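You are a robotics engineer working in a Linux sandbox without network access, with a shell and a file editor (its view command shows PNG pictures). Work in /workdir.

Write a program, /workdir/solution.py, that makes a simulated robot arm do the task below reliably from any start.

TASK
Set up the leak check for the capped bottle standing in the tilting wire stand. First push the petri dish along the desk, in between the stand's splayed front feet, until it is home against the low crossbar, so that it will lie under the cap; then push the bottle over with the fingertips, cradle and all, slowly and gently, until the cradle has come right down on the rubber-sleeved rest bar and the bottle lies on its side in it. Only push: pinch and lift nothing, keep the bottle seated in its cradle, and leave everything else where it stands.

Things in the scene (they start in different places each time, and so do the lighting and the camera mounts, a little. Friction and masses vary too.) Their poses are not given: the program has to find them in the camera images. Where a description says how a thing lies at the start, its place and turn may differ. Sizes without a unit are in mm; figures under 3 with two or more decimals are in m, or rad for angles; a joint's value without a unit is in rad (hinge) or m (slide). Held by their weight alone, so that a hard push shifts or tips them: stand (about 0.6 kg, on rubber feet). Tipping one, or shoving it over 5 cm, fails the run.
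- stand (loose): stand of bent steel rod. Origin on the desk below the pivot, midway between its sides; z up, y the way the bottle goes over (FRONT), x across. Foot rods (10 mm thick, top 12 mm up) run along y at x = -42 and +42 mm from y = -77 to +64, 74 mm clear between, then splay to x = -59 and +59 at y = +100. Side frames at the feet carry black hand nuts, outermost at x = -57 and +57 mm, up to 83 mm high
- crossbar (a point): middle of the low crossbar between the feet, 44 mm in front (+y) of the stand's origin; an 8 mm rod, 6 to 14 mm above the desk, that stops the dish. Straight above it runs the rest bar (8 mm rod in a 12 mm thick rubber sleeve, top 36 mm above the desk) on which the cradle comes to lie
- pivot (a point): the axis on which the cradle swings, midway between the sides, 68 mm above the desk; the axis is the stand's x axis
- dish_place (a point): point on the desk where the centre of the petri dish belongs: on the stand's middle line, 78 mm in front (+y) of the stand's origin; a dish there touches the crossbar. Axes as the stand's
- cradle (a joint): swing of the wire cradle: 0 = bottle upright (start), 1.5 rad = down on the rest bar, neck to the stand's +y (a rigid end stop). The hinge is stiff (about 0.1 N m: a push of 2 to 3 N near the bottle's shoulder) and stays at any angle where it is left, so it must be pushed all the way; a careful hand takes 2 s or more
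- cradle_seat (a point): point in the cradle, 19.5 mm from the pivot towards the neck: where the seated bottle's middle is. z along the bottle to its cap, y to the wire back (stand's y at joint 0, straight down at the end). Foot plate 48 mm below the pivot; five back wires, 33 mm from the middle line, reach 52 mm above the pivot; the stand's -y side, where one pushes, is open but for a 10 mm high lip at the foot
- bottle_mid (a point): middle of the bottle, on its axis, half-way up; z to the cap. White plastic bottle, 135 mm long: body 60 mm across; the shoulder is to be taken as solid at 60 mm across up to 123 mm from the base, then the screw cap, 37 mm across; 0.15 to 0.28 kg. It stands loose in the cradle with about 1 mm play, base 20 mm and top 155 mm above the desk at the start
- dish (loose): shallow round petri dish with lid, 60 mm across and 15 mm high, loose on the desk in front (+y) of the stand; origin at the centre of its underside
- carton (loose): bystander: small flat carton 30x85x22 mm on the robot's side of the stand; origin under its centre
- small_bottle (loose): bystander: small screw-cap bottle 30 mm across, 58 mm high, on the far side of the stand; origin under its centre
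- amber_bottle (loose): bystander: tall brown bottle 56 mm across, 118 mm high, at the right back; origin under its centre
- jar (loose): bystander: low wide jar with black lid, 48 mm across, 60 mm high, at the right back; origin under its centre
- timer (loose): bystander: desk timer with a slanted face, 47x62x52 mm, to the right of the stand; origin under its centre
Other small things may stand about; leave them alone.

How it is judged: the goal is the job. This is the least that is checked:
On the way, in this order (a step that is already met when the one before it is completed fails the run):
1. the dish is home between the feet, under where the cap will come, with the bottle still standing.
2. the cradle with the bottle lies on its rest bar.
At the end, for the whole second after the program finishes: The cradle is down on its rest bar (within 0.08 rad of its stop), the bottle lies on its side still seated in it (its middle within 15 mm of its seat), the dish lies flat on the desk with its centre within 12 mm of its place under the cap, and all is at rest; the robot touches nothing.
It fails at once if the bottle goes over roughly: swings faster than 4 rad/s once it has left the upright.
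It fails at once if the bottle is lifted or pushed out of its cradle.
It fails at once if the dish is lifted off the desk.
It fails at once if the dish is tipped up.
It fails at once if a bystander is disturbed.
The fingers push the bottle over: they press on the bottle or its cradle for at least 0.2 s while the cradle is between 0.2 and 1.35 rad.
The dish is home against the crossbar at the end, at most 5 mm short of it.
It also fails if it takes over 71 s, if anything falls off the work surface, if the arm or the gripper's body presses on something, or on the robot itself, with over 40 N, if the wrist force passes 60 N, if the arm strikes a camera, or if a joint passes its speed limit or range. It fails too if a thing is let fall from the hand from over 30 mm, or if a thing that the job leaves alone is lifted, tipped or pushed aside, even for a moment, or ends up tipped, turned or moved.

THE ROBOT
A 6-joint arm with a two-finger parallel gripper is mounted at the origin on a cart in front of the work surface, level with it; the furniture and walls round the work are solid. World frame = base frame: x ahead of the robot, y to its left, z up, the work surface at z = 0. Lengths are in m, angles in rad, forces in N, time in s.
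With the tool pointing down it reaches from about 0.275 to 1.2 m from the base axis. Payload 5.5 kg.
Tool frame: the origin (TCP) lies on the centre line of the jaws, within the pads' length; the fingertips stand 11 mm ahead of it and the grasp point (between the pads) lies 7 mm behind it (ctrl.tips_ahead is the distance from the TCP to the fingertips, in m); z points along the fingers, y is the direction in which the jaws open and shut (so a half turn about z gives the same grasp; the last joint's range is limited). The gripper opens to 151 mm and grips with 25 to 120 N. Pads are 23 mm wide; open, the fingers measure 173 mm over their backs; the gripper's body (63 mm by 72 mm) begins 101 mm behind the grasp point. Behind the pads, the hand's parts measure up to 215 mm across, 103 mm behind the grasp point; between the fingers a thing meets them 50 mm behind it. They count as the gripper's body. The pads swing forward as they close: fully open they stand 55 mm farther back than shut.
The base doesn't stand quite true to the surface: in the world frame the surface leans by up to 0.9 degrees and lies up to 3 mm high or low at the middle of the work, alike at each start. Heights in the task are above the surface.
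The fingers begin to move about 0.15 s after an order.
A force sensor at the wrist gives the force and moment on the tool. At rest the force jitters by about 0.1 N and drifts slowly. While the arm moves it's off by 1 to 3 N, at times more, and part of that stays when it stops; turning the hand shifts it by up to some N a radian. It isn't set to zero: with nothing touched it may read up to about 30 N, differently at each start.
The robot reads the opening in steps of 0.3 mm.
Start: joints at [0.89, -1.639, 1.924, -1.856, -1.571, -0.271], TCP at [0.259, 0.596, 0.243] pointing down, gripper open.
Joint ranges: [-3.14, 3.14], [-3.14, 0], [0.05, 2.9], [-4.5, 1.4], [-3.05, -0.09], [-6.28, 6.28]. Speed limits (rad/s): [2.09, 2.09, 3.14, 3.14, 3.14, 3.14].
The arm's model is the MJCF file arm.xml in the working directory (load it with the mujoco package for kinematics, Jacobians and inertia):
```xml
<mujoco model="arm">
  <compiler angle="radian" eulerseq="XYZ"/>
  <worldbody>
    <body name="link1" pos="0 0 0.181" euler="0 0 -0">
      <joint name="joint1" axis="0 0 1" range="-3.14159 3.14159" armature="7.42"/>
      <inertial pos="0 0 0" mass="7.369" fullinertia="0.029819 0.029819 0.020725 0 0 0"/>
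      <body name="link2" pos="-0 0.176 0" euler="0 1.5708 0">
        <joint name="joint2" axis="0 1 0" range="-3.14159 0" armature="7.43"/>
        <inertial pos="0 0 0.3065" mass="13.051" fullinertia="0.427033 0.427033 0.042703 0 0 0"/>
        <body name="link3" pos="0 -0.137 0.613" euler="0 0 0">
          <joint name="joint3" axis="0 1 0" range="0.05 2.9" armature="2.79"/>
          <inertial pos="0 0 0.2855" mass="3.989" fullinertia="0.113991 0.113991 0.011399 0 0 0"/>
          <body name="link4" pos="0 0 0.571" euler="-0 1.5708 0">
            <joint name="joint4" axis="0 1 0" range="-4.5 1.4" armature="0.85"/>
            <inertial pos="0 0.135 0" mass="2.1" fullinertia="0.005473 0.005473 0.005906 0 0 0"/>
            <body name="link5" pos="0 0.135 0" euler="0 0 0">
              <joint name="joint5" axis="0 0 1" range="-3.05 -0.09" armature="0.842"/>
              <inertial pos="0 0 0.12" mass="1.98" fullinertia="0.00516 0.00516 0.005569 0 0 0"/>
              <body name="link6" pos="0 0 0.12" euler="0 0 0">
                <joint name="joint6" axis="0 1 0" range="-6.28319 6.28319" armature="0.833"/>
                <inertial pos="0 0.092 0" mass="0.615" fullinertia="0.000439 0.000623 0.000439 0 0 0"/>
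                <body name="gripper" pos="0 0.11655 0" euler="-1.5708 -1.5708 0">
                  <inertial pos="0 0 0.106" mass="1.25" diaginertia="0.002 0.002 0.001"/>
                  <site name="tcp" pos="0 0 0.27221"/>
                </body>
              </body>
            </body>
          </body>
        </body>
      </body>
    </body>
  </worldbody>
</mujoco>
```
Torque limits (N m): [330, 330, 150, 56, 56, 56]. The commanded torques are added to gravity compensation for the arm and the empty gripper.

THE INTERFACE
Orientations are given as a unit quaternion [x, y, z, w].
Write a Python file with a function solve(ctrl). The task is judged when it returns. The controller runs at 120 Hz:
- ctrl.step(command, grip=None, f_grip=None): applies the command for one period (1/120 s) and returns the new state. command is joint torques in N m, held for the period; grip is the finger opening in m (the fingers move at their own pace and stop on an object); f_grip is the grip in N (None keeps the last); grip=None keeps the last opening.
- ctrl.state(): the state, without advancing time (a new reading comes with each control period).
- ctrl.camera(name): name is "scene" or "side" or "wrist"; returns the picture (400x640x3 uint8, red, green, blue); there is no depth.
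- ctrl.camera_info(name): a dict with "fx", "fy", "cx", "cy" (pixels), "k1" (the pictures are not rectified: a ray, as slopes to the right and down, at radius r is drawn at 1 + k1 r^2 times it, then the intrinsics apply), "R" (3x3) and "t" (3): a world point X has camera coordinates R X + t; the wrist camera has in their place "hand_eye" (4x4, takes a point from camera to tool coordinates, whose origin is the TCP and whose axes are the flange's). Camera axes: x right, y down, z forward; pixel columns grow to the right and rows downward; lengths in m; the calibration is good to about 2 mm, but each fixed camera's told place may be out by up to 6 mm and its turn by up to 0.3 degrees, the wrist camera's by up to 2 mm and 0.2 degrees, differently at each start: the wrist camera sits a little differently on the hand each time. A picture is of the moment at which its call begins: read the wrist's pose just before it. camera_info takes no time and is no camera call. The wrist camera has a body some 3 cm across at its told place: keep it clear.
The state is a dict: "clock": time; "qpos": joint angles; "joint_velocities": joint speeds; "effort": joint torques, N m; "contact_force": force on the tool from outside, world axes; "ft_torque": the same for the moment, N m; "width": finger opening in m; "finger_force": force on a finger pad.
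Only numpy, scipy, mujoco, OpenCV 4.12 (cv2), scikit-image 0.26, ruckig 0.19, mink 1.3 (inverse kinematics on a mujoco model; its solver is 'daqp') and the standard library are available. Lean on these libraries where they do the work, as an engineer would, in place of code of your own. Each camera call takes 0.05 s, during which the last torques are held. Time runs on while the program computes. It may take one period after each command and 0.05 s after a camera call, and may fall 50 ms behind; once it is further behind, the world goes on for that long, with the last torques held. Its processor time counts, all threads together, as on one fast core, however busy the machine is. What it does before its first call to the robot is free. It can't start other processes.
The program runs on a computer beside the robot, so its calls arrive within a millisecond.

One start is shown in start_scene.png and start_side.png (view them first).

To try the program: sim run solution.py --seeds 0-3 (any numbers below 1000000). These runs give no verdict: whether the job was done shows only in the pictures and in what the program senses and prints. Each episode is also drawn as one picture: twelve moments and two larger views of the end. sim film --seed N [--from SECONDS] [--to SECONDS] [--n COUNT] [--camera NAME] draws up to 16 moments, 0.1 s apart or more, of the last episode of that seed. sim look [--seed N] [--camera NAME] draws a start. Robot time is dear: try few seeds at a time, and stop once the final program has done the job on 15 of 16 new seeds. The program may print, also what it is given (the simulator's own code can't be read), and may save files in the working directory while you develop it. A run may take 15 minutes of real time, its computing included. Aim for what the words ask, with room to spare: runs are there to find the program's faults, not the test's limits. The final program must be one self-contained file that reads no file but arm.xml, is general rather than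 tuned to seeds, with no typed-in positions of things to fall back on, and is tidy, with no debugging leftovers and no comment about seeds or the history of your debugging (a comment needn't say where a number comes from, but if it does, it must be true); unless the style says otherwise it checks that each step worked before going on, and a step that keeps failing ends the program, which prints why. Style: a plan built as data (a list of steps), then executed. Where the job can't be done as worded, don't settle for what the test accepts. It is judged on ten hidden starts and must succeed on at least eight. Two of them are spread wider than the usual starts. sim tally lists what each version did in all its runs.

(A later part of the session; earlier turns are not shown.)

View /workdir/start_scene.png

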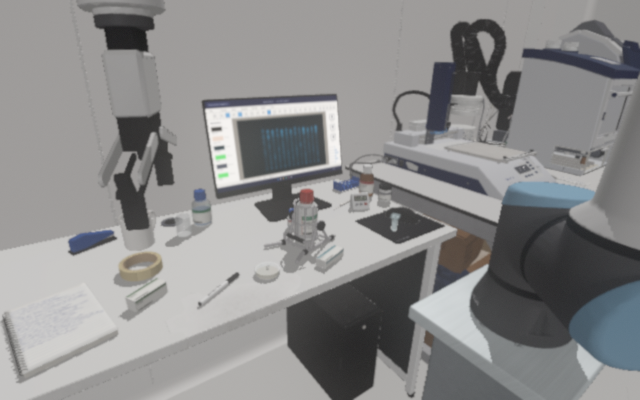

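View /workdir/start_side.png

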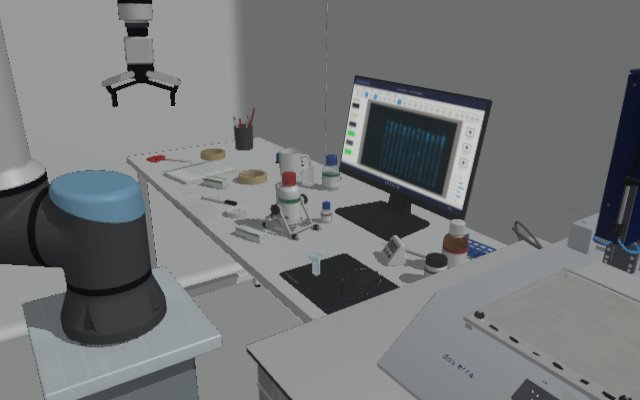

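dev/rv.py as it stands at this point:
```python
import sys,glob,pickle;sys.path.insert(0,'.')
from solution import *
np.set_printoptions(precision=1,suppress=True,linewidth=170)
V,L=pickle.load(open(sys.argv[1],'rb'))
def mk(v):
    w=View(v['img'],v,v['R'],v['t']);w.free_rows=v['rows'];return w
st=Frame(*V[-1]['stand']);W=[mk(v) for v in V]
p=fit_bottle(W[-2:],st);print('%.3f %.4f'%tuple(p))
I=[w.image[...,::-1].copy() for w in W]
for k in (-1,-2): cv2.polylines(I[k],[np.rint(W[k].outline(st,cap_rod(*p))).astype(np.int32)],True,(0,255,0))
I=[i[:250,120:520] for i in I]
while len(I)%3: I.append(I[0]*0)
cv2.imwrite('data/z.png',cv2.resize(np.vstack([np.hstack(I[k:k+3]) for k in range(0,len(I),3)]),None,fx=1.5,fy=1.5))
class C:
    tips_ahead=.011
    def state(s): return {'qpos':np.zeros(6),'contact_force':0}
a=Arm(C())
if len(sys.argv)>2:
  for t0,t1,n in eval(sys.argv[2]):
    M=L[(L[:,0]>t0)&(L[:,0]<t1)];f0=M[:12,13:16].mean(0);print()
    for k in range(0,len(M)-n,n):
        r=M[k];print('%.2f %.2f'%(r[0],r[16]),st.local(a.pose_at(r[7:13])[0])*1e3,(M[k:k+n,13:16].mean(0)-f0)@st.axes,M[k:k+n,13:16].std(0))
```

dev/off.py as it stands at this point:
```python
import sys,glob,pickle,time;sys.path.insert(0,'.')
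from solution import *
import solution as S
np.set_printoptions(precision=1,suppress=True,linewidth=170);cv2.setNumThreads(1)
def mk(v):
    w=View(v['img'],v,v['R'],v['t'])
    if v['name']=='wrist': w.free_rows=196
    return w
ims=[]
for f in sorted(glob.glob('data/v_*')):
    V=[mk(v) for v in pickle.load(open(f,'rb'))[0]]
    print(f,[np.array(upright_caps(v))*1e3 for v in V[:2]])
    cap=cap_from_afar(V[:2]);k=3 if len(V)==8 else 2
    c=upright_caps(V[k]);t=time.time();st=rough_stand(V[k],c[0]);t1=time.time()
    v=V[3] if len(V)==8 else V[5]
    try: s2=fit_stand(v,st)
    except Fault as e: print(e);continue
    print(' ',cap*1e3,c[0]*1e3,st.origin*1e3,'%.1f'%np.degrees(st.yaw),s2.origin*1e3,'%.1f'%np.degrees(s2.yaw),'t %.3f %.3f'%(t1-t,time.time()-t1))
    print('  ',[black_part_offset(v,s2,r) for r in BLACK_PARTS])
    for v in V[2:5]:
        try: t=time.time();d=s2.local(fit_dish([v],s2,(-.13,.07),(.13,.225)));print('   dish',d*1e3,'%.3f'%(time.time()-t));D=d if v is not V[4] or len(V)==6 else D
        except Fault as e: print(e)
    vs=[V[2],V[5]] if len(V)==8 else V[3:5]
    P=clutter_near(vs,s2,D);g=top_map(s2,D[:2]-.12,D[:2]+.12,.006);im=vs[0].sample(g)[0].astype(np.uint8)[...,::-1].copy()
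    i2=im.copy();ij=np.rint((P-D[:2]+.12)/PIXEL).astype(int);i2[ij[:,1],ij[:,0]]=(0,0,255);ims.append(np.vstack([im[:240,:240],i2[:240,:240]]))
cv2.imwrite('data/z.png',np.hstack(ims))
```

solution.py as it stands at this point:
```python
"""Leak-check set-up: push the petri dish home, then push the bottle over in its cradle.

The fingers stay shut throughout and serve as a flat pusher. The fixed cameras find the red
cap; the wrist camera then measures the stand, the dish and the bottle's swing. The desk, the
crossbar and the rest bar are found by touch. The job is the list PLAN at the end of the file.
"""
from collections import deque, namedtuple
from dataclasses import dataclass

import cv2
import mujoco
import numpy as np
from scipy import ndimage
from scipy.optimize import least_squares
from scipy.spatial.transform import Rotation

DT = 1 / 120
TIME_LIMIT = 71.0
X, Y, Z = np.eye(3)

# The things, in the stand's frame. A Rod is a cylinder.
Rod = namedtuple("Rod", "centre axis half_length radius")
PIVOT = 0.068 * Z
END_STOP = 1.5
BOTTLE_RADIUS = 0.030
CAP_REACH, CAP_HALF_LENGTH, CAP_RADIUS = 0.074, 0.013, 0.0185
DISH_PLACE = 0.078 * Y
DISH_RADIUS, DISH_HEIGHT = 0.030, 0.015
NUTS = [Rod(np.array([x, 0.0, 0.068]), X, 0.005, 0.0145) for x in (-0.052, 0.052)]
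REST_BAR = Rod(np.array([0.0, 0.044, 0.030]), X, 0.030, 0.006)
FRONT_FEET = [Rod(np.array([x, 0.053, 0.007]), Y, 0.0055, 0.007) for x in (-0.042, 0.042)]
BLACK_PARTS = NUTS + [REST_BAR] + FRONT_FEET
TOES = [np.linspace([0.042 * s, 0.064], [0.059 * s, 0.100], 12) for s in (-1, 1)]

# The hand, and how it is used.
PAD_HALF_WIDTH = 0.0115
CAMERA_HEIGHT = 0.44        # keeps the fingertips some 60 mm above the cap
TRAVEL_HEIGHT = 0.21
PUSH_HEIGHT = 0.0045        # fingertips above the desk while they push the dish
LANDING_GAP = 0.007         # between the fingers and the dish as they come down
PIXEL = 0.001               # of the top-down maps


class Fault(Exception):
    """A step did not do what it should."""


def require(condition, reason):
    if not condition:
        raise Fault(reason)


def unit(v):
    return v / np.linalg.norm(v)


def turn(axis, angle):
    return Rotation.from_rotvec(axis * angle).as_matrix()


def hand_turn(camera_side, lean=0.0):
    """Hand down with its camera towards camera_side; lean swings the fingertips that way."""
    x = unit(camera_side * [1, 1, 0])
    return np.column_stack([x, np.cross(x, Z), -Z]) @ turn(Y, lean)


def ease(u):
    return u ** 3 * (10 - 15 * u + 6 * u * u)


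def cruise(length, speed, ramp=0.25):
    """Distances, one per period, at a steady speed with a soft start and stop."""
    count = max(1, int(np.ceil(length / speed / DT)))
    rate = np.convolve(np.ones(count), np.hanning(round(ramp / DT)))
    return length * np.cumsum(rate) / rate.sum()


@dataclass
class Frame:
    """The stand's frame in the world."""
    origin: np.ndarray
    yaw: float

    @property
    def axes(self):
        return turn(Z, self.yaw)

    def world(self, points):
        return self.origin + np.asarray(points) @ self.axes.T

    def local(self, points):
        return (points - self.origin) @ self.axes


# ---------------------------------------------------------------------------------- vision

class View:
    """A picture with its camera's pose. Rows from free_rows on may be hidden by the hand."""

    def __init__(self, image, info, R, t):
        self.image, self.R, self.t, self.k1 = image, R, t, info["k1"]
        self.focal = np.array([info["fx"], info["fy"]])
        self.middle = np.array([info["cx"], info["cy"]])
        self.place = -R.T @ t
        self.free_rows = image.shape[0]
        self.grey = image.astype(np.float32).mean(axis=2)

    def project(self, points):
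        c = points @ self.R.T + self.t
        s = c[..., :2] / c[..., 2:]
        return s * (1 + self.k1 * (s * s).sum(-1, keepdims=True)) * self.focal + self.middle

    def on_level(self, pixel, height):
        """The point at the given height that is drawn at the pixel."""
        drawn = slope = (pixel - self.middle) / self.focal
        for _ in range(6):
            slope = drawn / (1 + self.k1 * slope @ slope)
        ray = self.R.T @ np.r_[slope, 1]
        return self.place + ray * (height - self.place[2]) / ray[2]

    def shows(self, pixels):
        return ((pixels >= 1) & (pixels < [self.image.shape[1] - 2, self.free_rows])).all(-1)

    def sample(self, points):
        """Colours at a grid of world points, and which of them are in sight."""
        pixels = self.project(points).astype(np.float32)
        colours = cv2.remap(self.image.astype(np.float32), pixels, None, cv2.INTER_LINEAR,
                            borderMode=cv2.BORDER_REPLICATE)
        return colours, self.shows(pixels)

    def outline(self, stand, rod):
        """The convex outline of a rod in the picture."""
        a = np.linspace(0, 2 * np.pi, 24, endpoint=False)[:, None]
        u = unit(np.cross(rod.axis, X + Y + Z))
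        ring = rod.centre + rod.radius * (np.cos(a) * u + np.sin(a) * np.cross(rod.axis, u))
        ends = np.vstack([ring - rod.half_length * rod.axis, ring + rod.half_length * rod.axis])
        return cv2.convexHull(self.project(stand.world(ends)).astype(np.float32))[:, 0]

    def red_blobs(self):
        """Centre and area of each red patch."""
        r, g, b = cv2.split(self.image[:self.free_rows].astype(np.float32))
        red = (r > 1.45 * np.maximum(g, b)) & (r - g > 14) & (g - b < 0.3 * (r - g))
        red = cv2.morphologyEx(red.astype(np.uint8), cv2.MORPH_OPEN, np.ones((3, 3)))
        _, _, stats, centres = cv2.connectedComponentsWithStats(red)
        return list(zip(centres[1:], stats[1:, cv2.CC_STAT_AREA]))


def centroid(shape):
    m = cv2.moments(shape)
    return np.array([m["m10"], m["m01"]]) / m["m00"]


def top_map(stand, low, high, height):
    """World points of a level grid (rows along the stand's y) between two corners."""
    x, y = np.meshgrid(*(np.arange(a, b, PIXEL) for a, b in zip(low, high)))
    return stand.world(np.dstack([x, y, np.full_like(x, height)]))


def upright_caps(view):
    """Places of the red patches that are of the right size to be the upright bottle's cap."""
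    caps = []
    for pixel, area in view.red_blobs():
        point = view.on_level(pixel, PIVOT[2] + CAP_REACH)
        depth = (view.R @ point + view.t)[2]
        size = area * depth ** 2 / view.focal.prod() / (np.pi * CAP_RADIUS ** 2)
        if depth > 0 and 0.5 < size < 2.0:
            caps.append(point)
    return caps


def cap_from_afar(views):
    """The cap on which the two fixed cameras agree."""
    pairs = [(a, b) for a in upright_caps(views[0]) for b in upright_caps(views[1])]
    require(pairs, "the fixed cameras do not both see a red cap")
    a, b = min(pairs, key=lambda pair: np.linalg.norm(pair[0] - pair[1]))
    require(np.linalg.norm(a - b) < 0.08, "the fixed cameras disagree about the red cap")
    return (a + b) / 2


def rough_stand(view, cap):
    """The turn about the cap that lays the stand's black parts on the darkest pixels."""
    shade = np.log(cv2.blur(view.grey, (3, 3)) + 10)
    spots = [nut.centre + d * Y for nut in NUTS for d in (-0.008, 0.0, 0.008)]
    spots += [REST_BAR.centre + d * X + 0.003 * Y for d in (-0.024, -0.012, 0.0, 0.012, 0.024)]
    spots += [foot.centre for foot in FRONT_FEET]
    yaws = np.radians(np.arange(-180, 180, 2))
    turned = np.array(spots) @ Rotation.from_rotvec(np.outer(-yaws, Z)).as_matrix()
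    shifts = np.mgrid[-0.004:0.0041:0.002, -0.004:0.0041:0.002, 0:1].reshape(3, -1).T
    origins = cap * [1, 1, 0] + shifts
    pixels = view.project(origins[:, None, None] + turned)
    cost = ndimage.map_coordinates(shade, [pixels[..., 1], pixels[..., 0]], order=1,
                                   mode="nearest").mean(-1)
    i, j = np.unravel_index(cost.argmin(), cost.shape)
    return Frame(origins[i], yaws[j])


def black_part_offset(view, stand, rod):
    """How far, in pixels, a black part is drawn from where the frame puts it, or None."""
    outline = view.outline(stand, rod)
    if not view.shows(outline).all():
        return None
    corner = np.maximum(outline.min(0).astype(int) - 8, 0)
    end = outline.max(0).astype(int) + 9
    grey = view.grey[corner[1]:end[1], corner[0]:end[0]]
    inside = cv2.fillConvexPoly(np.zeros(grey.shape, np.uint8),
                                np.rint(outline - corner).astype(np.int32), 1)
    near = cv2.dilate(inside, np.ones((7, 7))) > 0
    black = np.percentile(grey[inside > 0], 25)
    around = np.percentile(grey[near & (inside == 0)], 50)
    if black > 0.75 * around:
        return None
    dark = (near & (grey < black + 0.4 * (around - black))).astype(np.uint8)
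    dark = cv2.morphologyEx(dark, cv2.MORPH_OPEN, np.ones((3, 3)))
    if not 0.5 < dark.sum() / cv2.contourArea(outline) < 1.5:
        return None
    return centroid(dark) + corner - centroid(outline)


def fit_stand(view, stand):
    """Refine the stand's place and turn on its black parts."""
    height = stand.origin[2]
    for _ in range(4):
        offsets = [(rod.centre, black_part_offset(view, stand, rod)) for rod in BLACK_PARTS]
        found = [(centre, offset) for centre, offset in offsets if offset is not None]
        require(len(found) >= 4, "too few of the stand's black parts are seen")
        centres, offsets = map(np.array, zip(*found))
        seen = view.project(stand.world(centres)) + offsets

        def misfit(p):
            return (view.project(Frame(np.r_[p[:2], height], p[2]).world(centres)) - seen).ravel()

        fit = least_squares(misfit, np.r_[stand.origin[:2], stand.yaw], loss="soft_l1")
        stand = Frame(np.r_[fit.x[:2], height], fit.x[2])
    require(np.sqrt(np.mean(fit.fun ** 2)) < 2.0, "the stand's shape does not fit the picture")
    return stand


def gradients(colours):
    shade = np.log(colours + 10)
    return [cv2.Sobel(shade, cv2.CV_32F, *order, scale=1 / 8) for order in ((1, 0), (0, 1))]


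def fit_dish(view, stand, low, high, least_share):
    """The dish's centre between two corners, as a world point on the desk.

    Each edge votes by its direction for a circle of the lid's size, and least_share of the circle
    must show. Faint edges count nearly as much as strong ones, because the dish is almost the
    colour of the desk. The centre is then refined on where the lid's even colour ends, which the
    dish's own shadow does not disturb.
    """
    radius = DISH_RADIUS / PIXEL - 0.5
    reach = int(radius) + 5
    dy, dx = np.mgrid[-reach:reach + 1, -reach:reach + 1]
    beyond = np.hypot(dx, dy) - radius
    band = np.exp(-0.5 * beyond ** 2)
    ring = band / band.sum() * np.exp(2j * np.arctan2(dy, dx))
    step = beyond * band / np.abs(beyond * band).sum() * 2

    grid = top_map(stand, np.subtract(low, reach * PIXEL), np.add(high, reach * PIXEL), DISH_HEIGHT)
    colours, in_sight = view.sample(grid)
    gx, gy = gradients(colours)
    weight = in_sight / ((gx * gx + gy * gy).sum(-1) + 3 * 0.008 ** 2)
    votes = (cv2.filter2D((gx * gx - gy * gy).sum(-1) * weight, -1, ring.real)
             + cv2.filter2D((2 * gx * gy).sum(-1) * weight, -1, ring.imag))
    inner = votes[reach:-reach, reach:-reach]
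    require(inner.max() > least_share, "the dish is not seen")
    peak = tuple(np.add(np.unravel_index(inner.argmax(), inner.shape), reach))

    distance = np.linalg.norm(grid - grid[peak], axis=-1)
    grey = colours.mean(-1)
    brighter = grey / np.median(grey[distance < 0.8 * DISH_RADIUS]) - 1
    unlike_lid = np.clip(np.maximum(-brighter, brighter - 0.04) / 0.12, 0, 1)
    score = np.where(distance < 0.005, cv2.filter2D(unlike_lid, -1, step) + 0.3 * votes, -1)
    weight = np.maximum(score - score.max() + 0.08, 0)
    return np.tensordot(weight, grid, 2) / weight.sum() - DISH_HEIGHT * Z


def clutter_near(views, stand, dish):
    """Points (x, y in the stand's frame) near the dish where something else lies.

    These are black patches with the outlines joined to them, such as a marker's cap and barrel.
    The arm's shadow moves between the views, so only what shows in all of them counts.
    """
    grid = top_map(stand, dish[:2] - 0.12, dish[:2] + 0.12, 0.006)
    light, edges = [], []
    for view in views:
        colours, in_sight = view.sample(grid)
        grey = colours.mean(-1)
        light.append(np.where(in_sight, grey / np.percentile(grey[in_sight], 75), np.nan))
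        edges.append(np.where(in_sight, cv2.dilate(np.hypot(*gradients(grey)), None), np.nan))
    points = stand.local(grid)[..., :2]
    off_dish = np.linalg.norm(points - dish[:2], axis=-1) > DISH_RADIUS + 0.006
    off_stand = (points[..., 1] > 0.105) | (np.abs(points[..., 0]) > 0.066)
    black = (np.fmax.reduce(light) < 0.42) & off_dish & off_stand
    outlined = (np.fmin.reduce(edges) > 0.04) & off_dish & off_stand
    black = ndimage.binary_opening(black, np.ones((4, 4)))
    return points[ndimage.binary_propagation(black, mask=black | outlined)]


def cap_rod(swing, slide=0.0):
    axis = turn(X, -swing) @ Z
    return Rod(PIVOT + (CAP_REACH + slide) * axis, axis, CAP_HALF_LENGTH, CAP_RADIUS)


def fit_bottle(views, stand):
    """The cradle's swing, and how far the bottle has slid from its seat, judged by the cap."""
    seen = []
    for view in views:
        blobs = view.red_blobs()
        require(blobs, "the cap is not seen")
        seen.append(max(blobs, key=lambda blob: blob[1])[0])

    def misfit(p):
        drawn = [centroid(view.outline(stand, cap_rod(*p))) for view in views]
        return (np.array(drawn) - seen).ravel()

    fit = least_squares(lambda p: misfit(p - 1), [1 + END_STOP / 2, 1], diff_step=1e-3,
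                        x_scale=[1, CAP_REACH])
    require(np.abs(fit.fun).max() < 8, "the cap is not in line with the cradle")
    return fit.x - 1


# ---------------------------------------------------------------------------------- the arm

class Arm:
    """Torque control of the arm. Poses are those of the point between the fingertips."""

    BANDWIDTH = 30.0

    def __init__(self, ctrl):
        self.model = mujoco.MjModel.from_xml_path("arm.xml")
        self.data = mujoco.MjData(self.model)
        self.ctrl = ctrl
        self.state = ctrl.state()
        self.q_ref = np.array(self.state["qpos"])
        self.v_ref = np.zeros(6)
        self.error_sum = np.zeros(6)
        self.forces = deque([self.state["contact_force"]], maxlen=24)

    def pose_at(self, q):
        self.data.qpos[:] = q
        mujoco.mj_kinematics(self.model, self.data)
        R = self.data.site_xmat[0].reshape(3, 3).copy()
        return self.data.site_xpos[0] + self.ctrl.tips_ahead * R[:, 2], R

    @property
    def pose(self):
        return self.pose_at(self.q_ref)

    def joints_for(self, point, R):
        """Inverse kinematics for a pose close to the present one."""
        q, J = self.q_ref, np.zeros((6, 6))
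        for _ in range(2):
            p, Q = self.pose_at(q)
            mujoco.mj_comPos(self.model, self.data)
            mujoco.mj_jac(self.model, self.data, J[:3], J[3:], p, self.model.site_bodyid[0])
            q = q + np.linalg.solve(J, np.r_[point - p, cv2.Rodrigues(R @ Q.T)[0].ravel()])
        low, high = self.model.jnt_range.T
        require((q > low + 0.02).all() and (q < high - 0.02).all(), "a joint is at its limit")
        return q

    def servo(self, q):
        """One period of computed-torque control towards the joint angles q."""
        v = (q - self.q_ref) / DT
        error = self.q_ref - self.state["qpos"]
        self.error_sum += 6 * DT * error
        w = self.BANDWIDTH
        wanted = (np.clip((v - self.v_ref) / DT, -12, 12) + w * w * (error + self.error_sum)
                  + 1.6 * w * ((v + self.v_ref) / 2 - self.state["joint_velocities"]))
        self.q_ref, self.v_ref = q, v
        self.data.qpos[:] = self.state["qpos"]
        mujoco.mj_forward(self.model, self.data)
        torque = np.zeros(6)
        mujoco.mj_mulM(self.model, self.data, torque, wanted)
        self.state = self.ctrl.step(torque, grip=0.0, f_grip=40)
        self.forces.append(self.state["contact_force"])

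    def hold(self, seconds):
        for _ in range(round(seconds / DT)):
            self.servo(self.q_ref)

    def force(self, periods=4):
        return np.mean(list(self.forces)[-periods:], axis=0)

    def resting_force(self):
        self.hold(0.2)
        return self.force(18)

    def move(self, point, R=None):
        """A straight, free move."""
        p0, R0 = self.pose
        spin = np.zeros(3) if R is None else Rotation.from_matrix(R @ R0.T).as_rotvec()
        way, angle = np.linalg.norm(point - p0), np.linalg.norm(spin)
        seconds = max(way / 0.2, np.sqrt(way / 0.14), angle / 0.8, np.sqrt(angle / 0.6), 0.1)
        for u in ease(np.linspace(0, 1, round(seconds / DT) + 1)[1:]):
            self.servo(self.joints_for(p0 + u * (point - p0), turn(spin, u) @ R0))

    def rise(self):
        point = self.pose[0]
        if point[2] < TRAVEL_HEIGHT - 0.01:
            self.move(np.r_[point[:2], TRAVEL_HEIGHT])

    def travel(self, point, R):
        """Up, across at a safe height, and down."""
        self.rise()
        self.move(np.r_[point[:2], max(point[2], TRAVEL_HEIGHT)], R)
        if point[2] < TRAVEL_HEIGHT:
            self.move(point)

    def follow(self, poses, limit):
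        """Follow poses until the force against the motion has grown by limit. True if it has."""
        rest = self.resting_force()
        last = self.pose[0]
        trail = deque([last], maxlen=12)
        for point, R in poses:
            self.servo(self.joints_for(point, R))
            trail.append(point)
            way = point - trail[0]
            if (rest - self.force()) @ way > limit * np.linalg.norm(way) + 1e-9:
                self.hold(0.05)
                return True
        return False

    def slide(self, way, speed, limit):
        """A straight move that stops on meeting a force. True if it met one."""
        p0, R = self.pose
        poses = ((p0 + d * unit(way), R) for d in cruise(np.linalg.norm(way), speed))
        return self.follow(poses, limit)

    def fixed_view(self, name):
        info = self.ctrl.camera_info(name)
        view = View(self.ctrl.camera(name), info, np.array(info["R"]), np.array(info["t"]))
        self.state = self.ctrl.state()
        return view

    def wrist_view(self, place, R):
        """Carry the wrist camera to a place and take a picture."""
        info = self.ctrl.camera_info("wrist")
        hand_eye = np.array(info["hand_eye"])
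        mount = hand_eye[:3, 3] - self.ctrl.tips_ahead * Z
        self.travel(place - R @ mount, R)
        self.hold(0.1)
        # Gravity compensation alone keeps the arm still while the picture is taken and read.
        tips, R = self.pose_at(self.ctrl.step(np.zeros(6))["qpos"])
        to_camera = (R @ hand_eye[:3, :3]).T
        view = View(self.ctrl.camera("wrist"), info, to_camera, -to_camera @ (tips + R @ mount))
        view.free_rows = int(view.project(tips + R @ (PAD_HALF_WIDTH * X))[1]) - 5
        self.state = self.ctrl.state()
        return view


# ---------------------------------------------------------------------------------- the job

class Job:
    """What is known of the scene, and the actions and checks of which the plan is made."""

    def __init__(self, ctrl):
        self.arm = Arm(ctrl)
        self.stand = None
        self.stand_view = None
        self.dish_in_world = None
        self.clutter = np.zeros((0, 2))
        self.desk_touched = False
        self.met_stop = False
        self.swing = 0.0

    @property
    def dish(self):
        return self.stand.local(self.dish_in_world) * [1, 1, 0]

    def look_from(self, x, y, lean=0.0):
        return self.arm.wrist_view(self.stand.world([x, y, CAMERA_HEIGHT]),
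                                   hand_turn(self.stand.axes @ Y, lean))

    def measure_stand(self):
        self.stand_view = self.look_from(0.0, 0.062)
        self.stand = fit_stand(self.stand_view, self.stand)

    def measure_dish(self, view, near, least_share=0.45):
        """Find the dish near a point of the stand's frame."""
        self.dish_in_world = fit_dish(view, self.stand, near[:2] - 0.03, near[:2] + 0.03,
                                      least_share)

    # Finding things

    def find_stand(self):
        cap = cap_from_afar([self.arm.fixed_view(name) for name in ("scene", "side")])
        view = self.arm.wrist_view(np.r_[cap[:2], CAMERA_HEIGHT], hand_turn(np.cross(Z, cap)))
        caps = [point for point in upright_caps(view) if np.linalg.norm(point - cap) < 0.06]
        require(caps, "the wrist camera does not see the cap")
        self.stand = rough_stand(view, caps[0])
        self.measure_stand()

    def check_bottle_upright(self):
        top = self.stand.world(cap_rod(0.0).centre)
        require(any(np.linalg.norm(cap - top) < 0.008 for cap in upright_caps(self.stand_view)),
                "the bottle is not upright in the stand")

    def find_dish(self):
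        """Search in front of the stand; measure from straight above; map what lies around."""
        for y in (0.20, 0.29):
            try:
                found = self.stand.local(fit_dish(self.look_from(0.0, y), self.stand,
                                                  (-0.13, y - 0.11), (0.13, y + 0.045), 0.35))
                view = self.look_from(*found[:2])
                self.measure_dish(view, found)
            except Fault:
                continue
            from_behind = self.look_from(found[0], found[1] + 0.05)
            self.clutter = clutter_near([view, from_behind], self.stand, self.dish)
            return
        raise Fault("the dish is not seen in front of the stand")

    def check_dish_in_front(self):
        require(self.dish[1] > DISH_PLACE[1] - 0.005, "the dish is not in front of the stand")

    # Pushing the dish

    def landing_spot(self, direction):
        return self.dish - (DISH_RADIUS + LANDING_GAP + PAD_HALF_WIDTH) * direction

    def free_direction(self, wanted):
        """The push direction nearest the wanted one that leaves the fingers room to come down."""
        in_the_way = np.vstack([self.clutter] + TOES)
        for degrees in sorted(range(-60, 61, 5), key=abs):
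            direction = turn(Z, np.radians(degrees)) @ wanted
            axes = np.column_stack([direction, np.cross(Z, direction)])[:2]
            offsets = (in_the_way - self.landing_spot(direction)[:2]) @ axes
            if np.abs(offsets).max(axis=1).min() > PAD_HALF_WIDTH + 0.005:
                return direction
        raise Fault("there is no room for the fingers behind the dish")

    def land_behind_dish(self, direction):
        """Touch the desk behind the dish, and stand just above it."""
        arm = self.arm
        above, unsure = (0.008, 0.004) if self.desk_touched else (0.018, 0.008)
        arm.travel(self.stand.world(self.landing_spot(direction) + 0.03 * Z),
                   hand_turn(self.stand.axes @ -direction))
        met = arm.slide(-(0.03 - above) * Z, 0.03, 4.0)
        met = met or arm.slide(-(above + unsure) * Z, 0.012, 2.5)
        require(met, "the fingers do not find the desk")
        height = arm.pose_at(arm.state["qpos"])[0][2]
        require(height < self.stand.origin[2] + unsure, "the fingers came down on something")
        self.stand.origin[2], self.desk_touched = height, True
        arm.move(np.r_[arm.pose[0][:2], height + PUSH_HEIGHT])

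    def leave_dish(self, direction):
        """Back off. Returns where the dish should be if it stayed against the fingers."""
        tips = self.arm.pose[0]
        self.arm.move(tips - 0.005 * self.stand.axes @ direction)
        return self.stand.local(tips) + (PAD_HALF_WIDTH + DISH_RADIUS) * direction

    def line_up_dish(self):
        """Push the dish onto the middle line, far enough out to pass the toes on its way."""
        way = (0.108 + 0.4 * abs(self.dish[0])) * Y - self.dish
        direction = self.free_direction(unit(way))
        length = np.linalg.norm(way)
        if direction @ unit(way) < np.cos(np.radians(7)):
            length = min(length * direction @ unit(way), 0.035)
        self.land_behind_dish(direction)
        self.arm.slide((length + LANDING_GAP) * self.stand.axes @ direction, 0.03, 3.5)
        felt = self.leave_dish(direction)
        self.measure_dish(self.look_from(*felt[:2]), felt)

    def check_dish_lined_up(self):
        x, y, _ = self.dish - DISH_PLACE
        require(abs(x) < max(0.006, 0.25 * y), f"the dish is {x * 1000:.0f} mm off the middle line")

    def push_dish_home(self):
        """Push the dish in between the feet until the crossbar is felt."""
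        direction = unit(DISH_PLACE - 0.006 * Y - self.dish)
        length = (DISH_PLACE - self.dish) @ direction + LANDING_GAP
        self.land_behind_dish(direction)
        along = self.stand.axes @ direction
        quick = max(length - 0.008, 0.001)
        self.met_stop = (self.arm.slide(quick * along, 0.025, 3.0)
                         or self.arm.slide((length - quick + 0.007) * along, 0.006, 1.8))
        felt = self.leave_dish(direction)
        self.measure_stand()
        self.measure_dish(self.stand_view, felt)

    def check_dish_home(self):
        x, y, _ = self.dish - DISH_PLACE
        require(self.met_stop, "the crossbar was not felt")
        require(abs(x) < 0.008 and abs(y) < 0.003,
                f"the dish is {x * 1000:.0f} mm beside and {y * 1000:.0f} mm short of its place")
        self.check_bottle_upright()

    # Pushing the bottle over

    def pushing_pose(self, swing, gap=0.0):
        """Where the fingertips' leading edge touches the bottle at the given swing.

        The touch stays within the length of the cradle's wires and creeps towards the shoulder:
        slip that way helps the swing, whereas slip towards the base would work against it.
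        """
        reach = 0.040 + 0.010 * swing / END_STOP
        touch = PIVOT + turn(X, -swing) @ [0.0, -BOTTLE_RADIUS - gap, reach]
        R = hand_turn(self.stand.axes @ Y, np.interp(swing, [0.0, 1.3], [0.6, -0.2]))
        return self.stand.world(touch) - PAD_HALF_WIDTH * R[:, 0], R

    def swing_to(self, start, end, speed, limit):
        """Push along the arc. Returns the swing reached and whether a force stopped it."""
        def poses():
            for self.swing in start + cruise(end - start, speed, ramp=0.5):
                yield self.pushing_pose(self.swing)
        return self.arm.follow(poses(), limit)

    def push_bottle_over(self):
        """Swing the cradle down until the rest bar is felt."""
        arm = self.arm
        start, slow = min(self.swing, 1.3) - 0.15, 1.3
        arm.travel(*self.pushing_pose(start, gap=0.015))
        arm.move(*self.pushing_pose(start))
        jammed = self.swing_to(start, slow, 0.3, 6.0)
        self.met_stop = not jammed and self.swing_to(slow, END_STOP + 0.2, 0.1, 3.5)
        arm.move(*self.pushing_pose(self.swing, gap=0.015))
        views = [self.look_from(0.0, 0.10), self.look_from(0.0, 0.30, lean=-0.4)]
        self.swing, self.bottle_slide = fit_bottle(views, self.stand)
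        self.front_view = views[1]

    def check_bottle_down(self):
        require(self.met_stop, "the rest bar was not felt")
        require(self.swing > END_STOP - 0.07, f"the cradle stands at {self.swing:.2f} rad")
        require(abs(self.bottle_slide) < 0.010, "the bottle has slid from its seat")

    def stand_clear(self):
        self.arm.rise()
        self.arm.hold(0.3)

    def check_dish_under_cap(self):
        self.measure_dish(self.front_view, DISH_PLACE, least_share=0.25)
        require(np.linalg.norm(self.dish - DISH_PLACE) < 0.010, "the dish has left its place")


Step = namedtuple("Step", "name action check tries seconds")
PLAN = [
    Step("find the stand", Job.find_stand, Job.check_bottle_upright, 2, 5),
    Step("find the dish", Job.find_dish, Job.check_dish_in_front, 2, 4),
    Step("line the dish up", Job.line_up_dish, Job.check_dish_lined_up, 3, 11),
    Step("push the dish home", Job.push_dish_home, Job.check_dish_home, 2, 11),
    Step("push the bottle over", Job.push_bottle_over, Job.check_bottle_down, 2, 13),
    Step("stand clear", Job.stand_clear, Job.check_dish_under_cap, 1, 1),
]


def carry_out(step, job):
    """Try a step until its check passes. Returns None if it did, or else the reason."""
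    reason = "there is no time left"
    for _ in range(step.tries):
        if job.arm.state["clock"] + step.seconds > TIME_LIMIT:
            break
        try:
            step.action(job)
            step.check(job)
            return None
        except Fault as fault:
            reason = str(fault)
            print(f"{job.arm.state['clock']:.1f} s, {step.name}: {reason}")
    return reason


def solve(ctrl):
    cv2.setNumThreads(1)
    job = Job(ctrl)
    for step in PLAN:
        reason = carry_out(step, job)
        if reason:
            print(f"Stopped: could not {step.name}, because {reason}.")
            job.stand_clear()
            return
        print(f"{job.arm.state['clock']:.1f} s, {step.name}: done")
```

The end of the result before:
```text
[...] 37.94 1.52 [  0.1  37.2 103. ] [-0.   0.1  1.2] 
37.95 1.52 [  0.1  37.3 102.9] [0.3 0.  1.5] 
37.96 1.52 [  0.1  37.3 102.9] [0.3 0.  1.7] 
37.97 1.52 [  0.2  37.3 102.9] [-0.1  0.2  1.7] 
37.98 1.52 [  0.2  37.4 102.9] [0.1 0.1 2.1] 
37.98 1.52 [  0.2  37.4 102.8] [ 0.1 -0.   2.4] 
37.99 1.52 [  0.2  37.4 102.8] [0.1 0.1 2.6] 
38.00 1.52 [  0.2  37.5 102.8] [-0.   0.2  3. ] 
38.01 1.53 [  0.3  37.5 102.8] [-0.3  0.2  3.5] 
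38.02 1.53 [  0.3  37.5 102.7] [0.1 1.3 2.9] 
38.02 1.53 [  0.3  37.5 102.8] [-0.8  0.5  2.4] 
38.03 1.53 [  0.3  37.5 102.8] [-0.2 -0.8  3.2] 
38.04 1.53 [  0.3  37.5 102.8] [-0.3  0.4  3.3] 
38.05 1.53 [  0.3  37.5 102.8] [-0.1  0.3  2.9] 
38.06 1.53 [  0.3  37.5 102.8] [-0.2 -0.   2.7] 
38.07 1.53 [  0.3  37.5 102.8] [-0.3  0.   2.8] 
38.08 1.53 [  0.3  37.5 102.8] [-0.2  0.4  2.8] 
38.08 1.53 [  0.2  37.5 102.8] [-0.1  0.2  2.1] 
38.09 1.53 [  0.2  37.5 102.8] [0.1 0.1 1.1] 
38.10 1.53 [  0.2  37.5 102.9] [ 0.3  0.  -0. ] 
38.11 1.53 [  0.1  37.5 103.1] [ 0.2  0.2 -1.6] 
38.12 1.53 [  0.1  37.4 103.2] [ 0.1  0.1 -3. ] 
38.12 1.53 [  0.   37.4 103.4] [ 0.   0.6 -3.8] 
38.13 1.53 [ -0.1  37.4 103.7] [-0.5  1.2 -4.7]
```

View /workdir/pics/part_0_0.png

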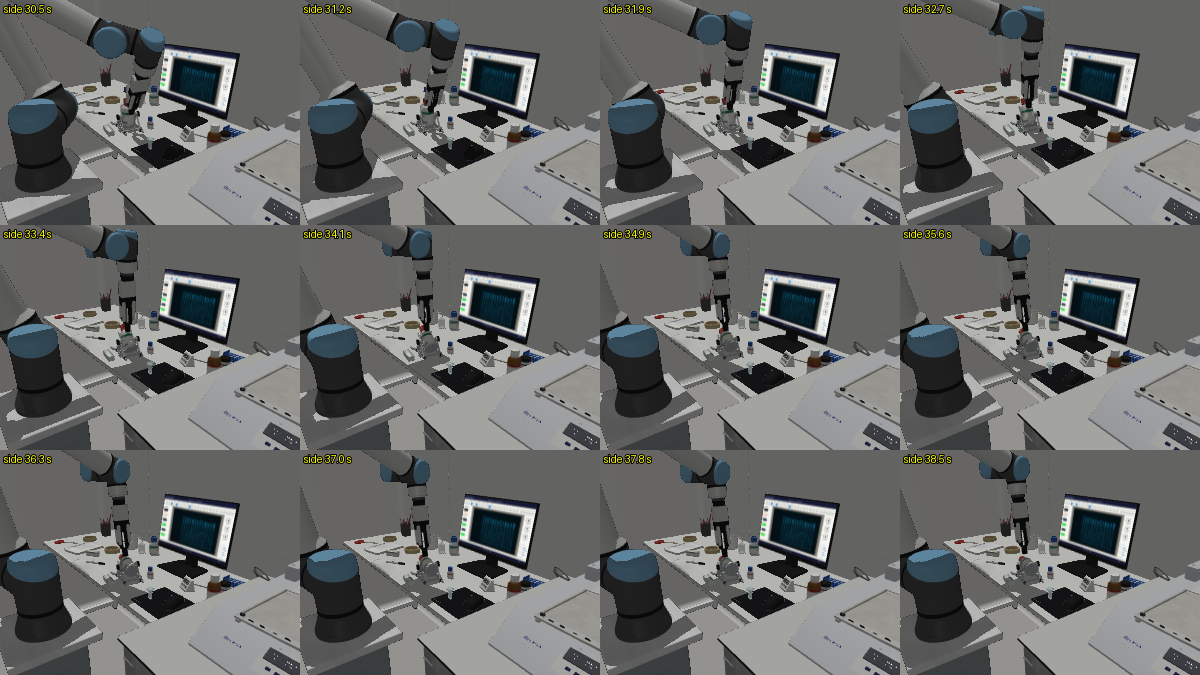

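```bash
cd /workdir; python - <<'E'
import sys,pickle;sys.path.insert(0,'.')
from solution import *
np.set_printoptions(precision=3,suppress=True)
V=[View(v['img'],v,v['R'],v['t']) for v in pickle.load(open('data/v_481_148.pkl','rb'))[0][:2]]
for a,b in [((204,99),(354,76)),((340,94),(491,100)),((345,178),(465,217)),((216,197),(340,168))]:
    r=least_squares(lambda P:np.r_[V[0].project(P)-a,V[1].project(P)-b],[.7,0,.3]);print(r.x,r.fun)
V,L=pickle.load(open('data/r_453_165.pkl','rb'))
st=Frame(*V[-1]['stand'])
for v in V[-3:]:
    w=View(v['img'],v,v['R'],v['t']);w.free_rows=215;print(v['rows'],[black_part_offset(w,st,r) for r in BLACK_PARTS], max(w.red_blobs(),key=lambda b:b[1])[0]-centroid(w.outline(st,cap_rod(1.5 if v is not V[-3] else 0))))
ims=[]
for v in V[-2:]:
    w=View(v['img'],v,v['R'],v['t']);im=cv2.resize(w.image[...,::-1],None,fx=6,fy=6,interpolation=cv2.INTER_CUBIC)
    for r in BLACK_PARTS+[cap_rod(1.5)]: cv2.polylines(im,[np.rint(w.outline(st,r)*6+2.5).astype(np.int32)],True,(0,255,0))
    ims.append(im[300:1300,1450:2350])
cv2.imwrite('data/z.png',np.hstack(ims))
E
```

View /workdir/data/z.png

```text
[0.792 0.286 0.367] [ 0.043  0.274  0.009 -0.282]
[ 0.76  -0.215  0.362] [-0.439 -2.513 -0.112  1.51 ]
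[ 0.724 -0.197  0.082] [ -3.552 -10.076  -1.812   6.183]
[0.749 0.304 0.085] [-0.61  -1.881 -0.483  1.915]
196 [array([-0.712, -0.416]), array([ 1.013, -0.161]), array([0.012, 0.377]), array([0.505, 0.193]), array([-0.698,  0.105])] [ 0.957 -2.267]
196 [array([-0.46 , -0.128]), array([ 0.845, -0.064]), None, array([0.283, 1.081]), array([-0.415,  0.8  ])] [ 0.339 -1.71 ]
196 [array([-0.522,  1.722]), array([0.605, 0.183]), array([-0.477, -0.327]), array([0.631, 2.489]), array([-1.334,  2.559])] [0.185 0.636]
```

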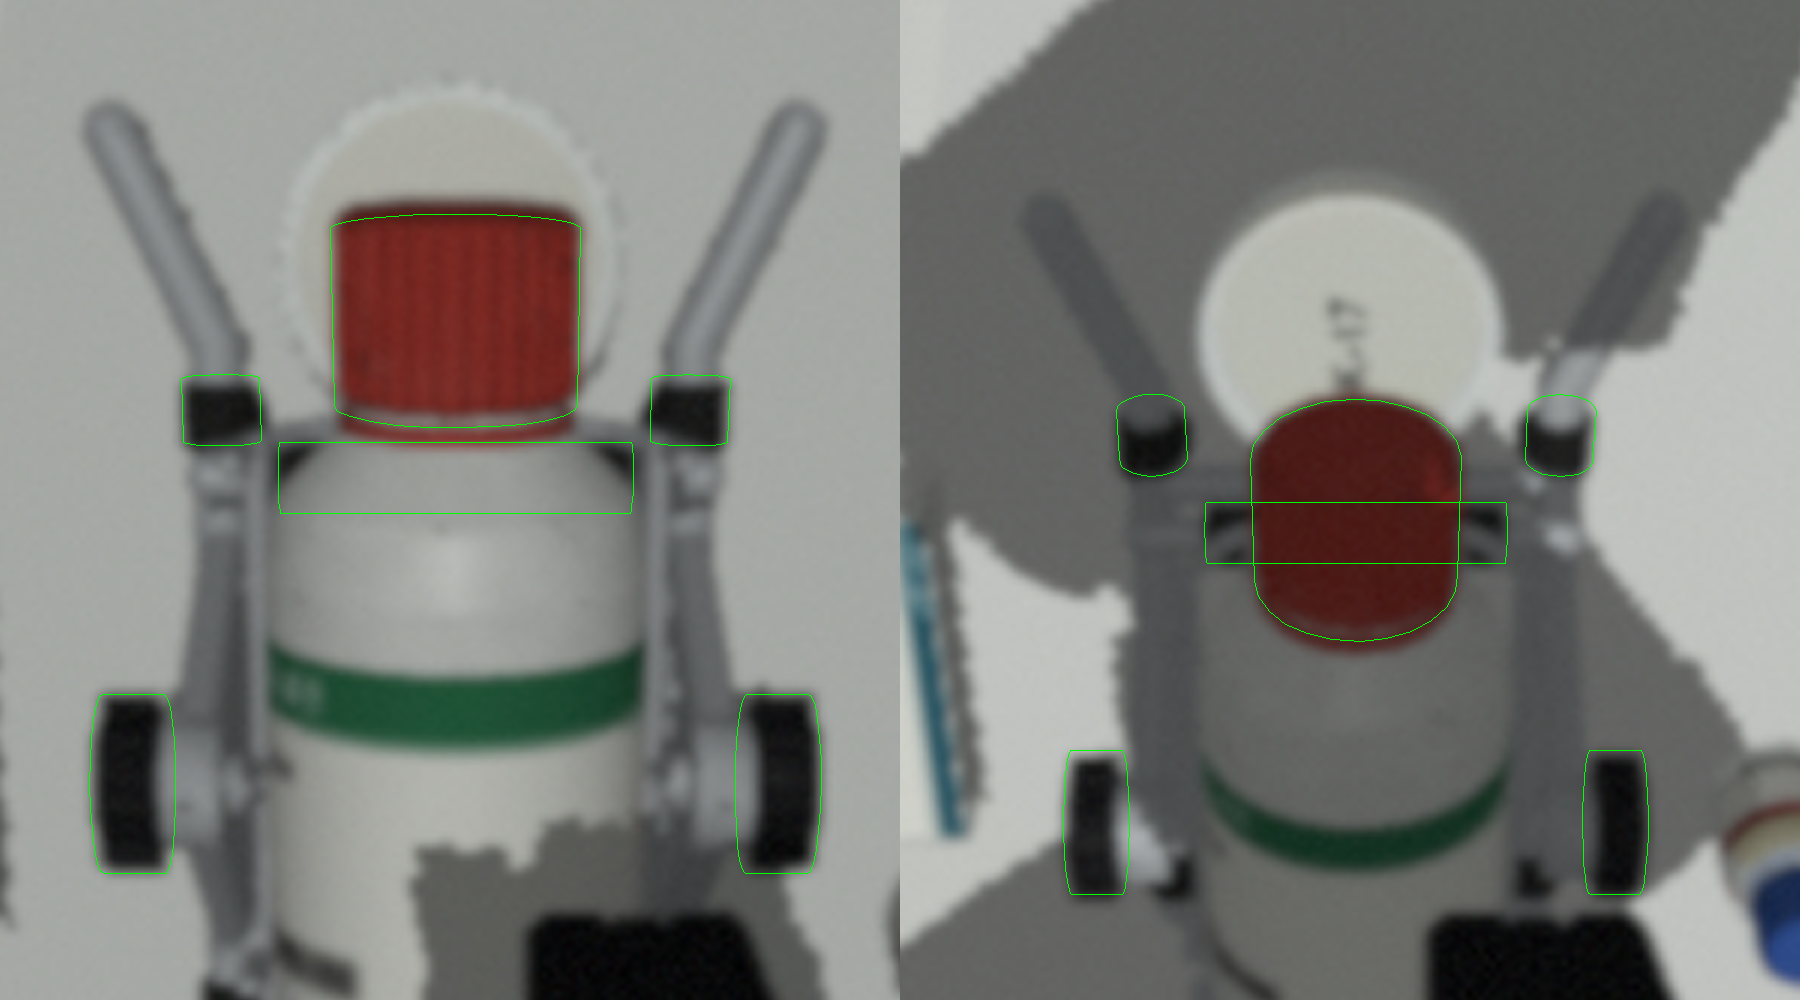

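```bash
cd /workdir; python - <<'E'
s=open('solution.py').read()
def rep(a,b):
    global s
    assert s.count(a)==1,a
    s=s.replace(a,b)
rep("0.074, 0.013, 0.0185","0.0725, 0.0145, 0.0185   # the red part, ring included")
rep("X, 0.005, 0.0145) for x in (-0.052, 0.052)","X, 0.0045, 0.0145) for x in (-0.0525, 0.0525)")
rep('''        red = cv2.morphologyEx(red.astype(np.uint8), cv2.MORPH_OPEN, np.ones((3, 3)))
''','''        red = cv2.morphologyEx(red.astype(np.uint8), cv2.MORPH_CLOSE, np.ones((5, 5)))
        red = cv2.morphologyEx(red, cv2.MORPH_OPEN, np.ones((3, 3)))
''')
rep('''        view = self.arm.wrist_view(np.r_[cap[:2], CAMERA_HEIGHT], hand_turn(np.cross(Z, cap)))
''','''        R = hand_turn(np.cross(Z, cap))
        view = self.arm.wrist_view(np.r_[cap[:2], CAMERA_HEIGHT] + 0.025 * R[:, 0], R)
''')
a=s.index("        above, unsure"); b=s.index("    def leave_dish")
s=s[:a]+'''        spot = self.landing_spot(direction)
        arm.travel(self.stand.world(spot + 0.025 * Z), hand_turn(self.stand.axes @ -direction))
        met = arm.slide(-0.018 * Z, 0.02, 3.5) or arm.slide(-0.016 * Z, 0.009, 2.5)
        require(met, "the fingers do not find the desk")
        height = arm.pose_at(arm.state["qpos"])[0][2]
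        if height > self.stand.origin[2] + 0.007:
            self.clutter = np.vstack([self.clutter, spot[:2]])
            raise Fault("the fingers came down on something")
        self.stand.origin[2] = height
        arm.move(np.r_[arm.pose[0][:2], height + PUSH_HEIGHT])

'''+s[b:]
rep("        self.desk_touched = False\n","")
rep("        self.stand_view = None\n","        self.stand_view = None\n        self.front_view = None\n")
rep("        self.swing = 0.0\n","        self.swing = 0.0\n        self.bottle_slide = 0.0\n")
rep('''"""Push along the arc. Returns the swing reached and whether a force stopped it."""''','''"""Push along the arc, noting the swing reached. True if a force stopped it."""''')
a=s.index("        start, slow ="); b=s.index("    def stand_clear")
s=s[:a]+'''        start = min(self.swing, 1.0) - 0.15
        arm.travel(*self.pushing_pose(start, gap=0.015))
        arm.move(*self.pushing_pose(start))
        stopped = (self.swing_to(start, start + 0.3, 0.13, 5.0)
                   or self.swing_to(start + 0.3, 1.3, 0.3, 5.0)
                   or self.swing_to(1.3, END_STOP + 0.2, 0.1, 3.5))
        self.met_stop = stopped and self.swing > END_STOP - 0.12
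        arm.move(*self.pushing_pose(self.swing, gap=0.015))
        top_view = self.look_from(0.0, 0.06)
        self.front_view = self.look_from(0.0, 0.27, lean=-0.38)
        self.swing, self.bottle_slide = fit_bottle([top_view, self.front_view], self.stand)

    def check_bottle_down(self):
        require(self.met_stop, "the rest bar was not felt")
        require(self.swing > END_STOP - 0.08, f"the cradle stands at {self.swing:.2f} rad")
        require(abs(self.bottle_slide) < 0.010, "the bottle has slid from its seat")

'''+s[b:]
rep('''    fit = least_squares(lambda p: misfit(p - 1), [1 + END_STOP / 2, 1], diff_step=1e-3,
                        x_scale=[1, CAP_REACH])
''','''    fit = least_squares(misfit, [END_STOP / 2, 0.0], x_scale=[1, CAP_REACH],
                        jac=lambda p: approx_fprime(p, misfit, 1e-3))
''')
rep("return fit.x - 1","return fit.x")
rep("import least_squares","import approx_fprime, least_squares")
rep("        last = self.pose[0]\n        trail = deque([last], maxlen=12)","        trail = deque([self.pose[0]], maxlen=12)")
rep("Job.check_bottle_down, 2, 13","Job.check_bottle_down, 2, 11")
open('solution.py','w').write(s)
E
python dev/rv.py data/r_453_165.pkl; python dev/off.py 2>&1 | head -0; cat solution.py dev/wrap.py > dev/run.py; sim run dev/run.py --seeds 8,13,20,21,22
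```

```text
1.484 0.0011
seed 8: ran (45.38 s)
  peaks (forces smoothed over 0.04 s; joint_speed as a share of its limit): {'wrist_N': 6.03, 'joint_speed': 0.48}
  printed:
       stand [484.  172.6   0. ] 19.9
    3.8 s, find the stand: done
       dish [-47.6 171.1] expected [-45.3 174.5]
    6.4 s, find the dish: done
       desk 1.9
       dish [ -0.4 123.9] expected [  0.  127.1]
    16.8 s, line the dish up: done
       desk 1.4
       stand [484.  172.9   1.4] 19.9
       dish [-2.3 78. ] expected [-0.  78.7]
    28.1 s, push the dish home: done
       swing 0.150 False
       swing 1.300 False
       swing 1.530 True
       seen swing 1.477 slide 1.5
    43.8 s, push the bottle over: done
       dish [-0.8 77.8] expected [ 0. 78.]
    44.1 s, stand clear: done
    data/r_486_191.pkl
seed 13: ran (44.83 s)
  peaks (forces smoothed over 0.04 s; joint_speed as a share of its limit): {'wrist_N': 5.72, 'joint_speed': 0.59}
  printed:
       stand [453.5 226.1   0. ] -9.0
    3.8 s, find the stand: done
       dish [  9.2 189.9] expected [  9.2 189.9]
    6.2 s, find the dish: done
       desk -0.1
       dish [  0.6 112.6] expected [  0.  111.7]
    16.7 s, line the dish up: done
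       desk 0.7
       stand [453.5 226.2   0.7] -9.0
       dish [ 1.  78.9] expected [ 0.1 77.4]
    27.6 s, push the dish home: done
       swing 0.150 False
       swing 1.300 False
       swing 1.522 True
       seen swing 1.481 slide 3.3
    43.2 s, push the bottle over: done
       dish [ 1.3 78. ] expected [ 0. 78.]
    43.5 s, stand clear: done
    data/r_445_247.pkl
seed 20: ran (44.21 s)
  peaks (forces smoothed over 0.04 s; joint_speed as a share of its limit): {'wrist_N': 5.85, 'joint_speed': 0.46}
  printed:
       stand [498.7 169.1   0. ] 11.8
    3.8 s, find the stand: done
       dish [ -5.6 171.5] expected [ -5.8 171.7]
    6.3 s, find the dish: done
       desk 0.9
       dish [  0.1 110.5] expected [  0.  110.2]
    16.1 s, line the dish up: done
       desk 1.3
       stand [498.7 169.1   1.3] 11.6
       dish [-1.8 78.1] expected [ 0.  77.8]
    26.9 s, push the dish home: done
       swing 0.150 False
       swing 1.300 False
       swing 1.529 True
       seen swing 1.468 slide 3.4
    42.6 s, push the bottle over: done
       dish [-1.6 77.3] expected [ 0. 78.]
    42.9 s, stand clear: done
    data/r_496_184.pkl
seed 21: ran (44.53 s)
  peaks (forces smoothed over 0.04 s; joint_speed as a share of its limit): {'wrist_N': 5.92, 'joint_speed': 0.48}
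  printed:
       stand [496.2 250.8   0. ] 3.9
    3.7 s, find the stand: done
       dish [ 12.9 178.2] expected [ 11.6 178.5]
    6.2 s, find the dish: done
       desk -0.3
       dish [ -0.  113.5] expected [ -0.  113.2]
    16.2 s, line the dish up: done
       desk 0.4
       stand [496.3 250.8   0.4] 4.0
       dish [ 0.  78.4] expected [ 0.  76.9]
    27.3 s, push the dish home: done
       swing 0.150 False
       swing 1.300 False
       swing 1.525 True
       seen swing 1.480 slide 0.9
    42.9 s, push the bottle over: done
       dish [ 0.5 77.5] expected [ 0. 78.]
    43.2 s, stand clear: done
    data/r_489_257.pkl
seed 22: ran (46.37 s)
  peaks (forces smoothed over 0.04 s; joint_speed as a share of its limit): {'wrist_N': 6.45, 'joint_speed': 0.51}
  printed:
       stand [537.8  88.7   0. ] -18.8
    4.5 s, find the stand: done
       dish [-50.4 172.4] expected [-49.5 175.5]
    7.2 s, find the dish: done
       desk 1.2
       dish [  2.2 125.8] expected [ -0.  128.1]
    17.8 s, line the dish up: done
       desk 1.3
       stand [537.8  88.8   1.3] -18.8
       dish [-1.1 77.4] expected [ 0.2 78. ]
    29.2 s, push the dish home: done
       swing 0.150 False
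       swing 1.300 False
       swing 1.521 True
       seen swing 1.475 slide 1.4
    44.8 s, push the bottle over: done
       dish [-0.2 77.5] expected [ 0. 78.]
    45.1 s, stand clear: done
    data/r_534_121.pkl
seed 8 drawn, picture: /workdir/pics/film_15_8.png
seed 13 drawn, picture: /workdir/pics/film_15_13.png
seed 20 drawn, picture: /workdir/pics/film_15_20.png
seed 21 drawn, picture: /workdir/pics/film_15_21.png
seed 22 drawn, picture: /workdir/pics/film_15_22.png
5 run
```

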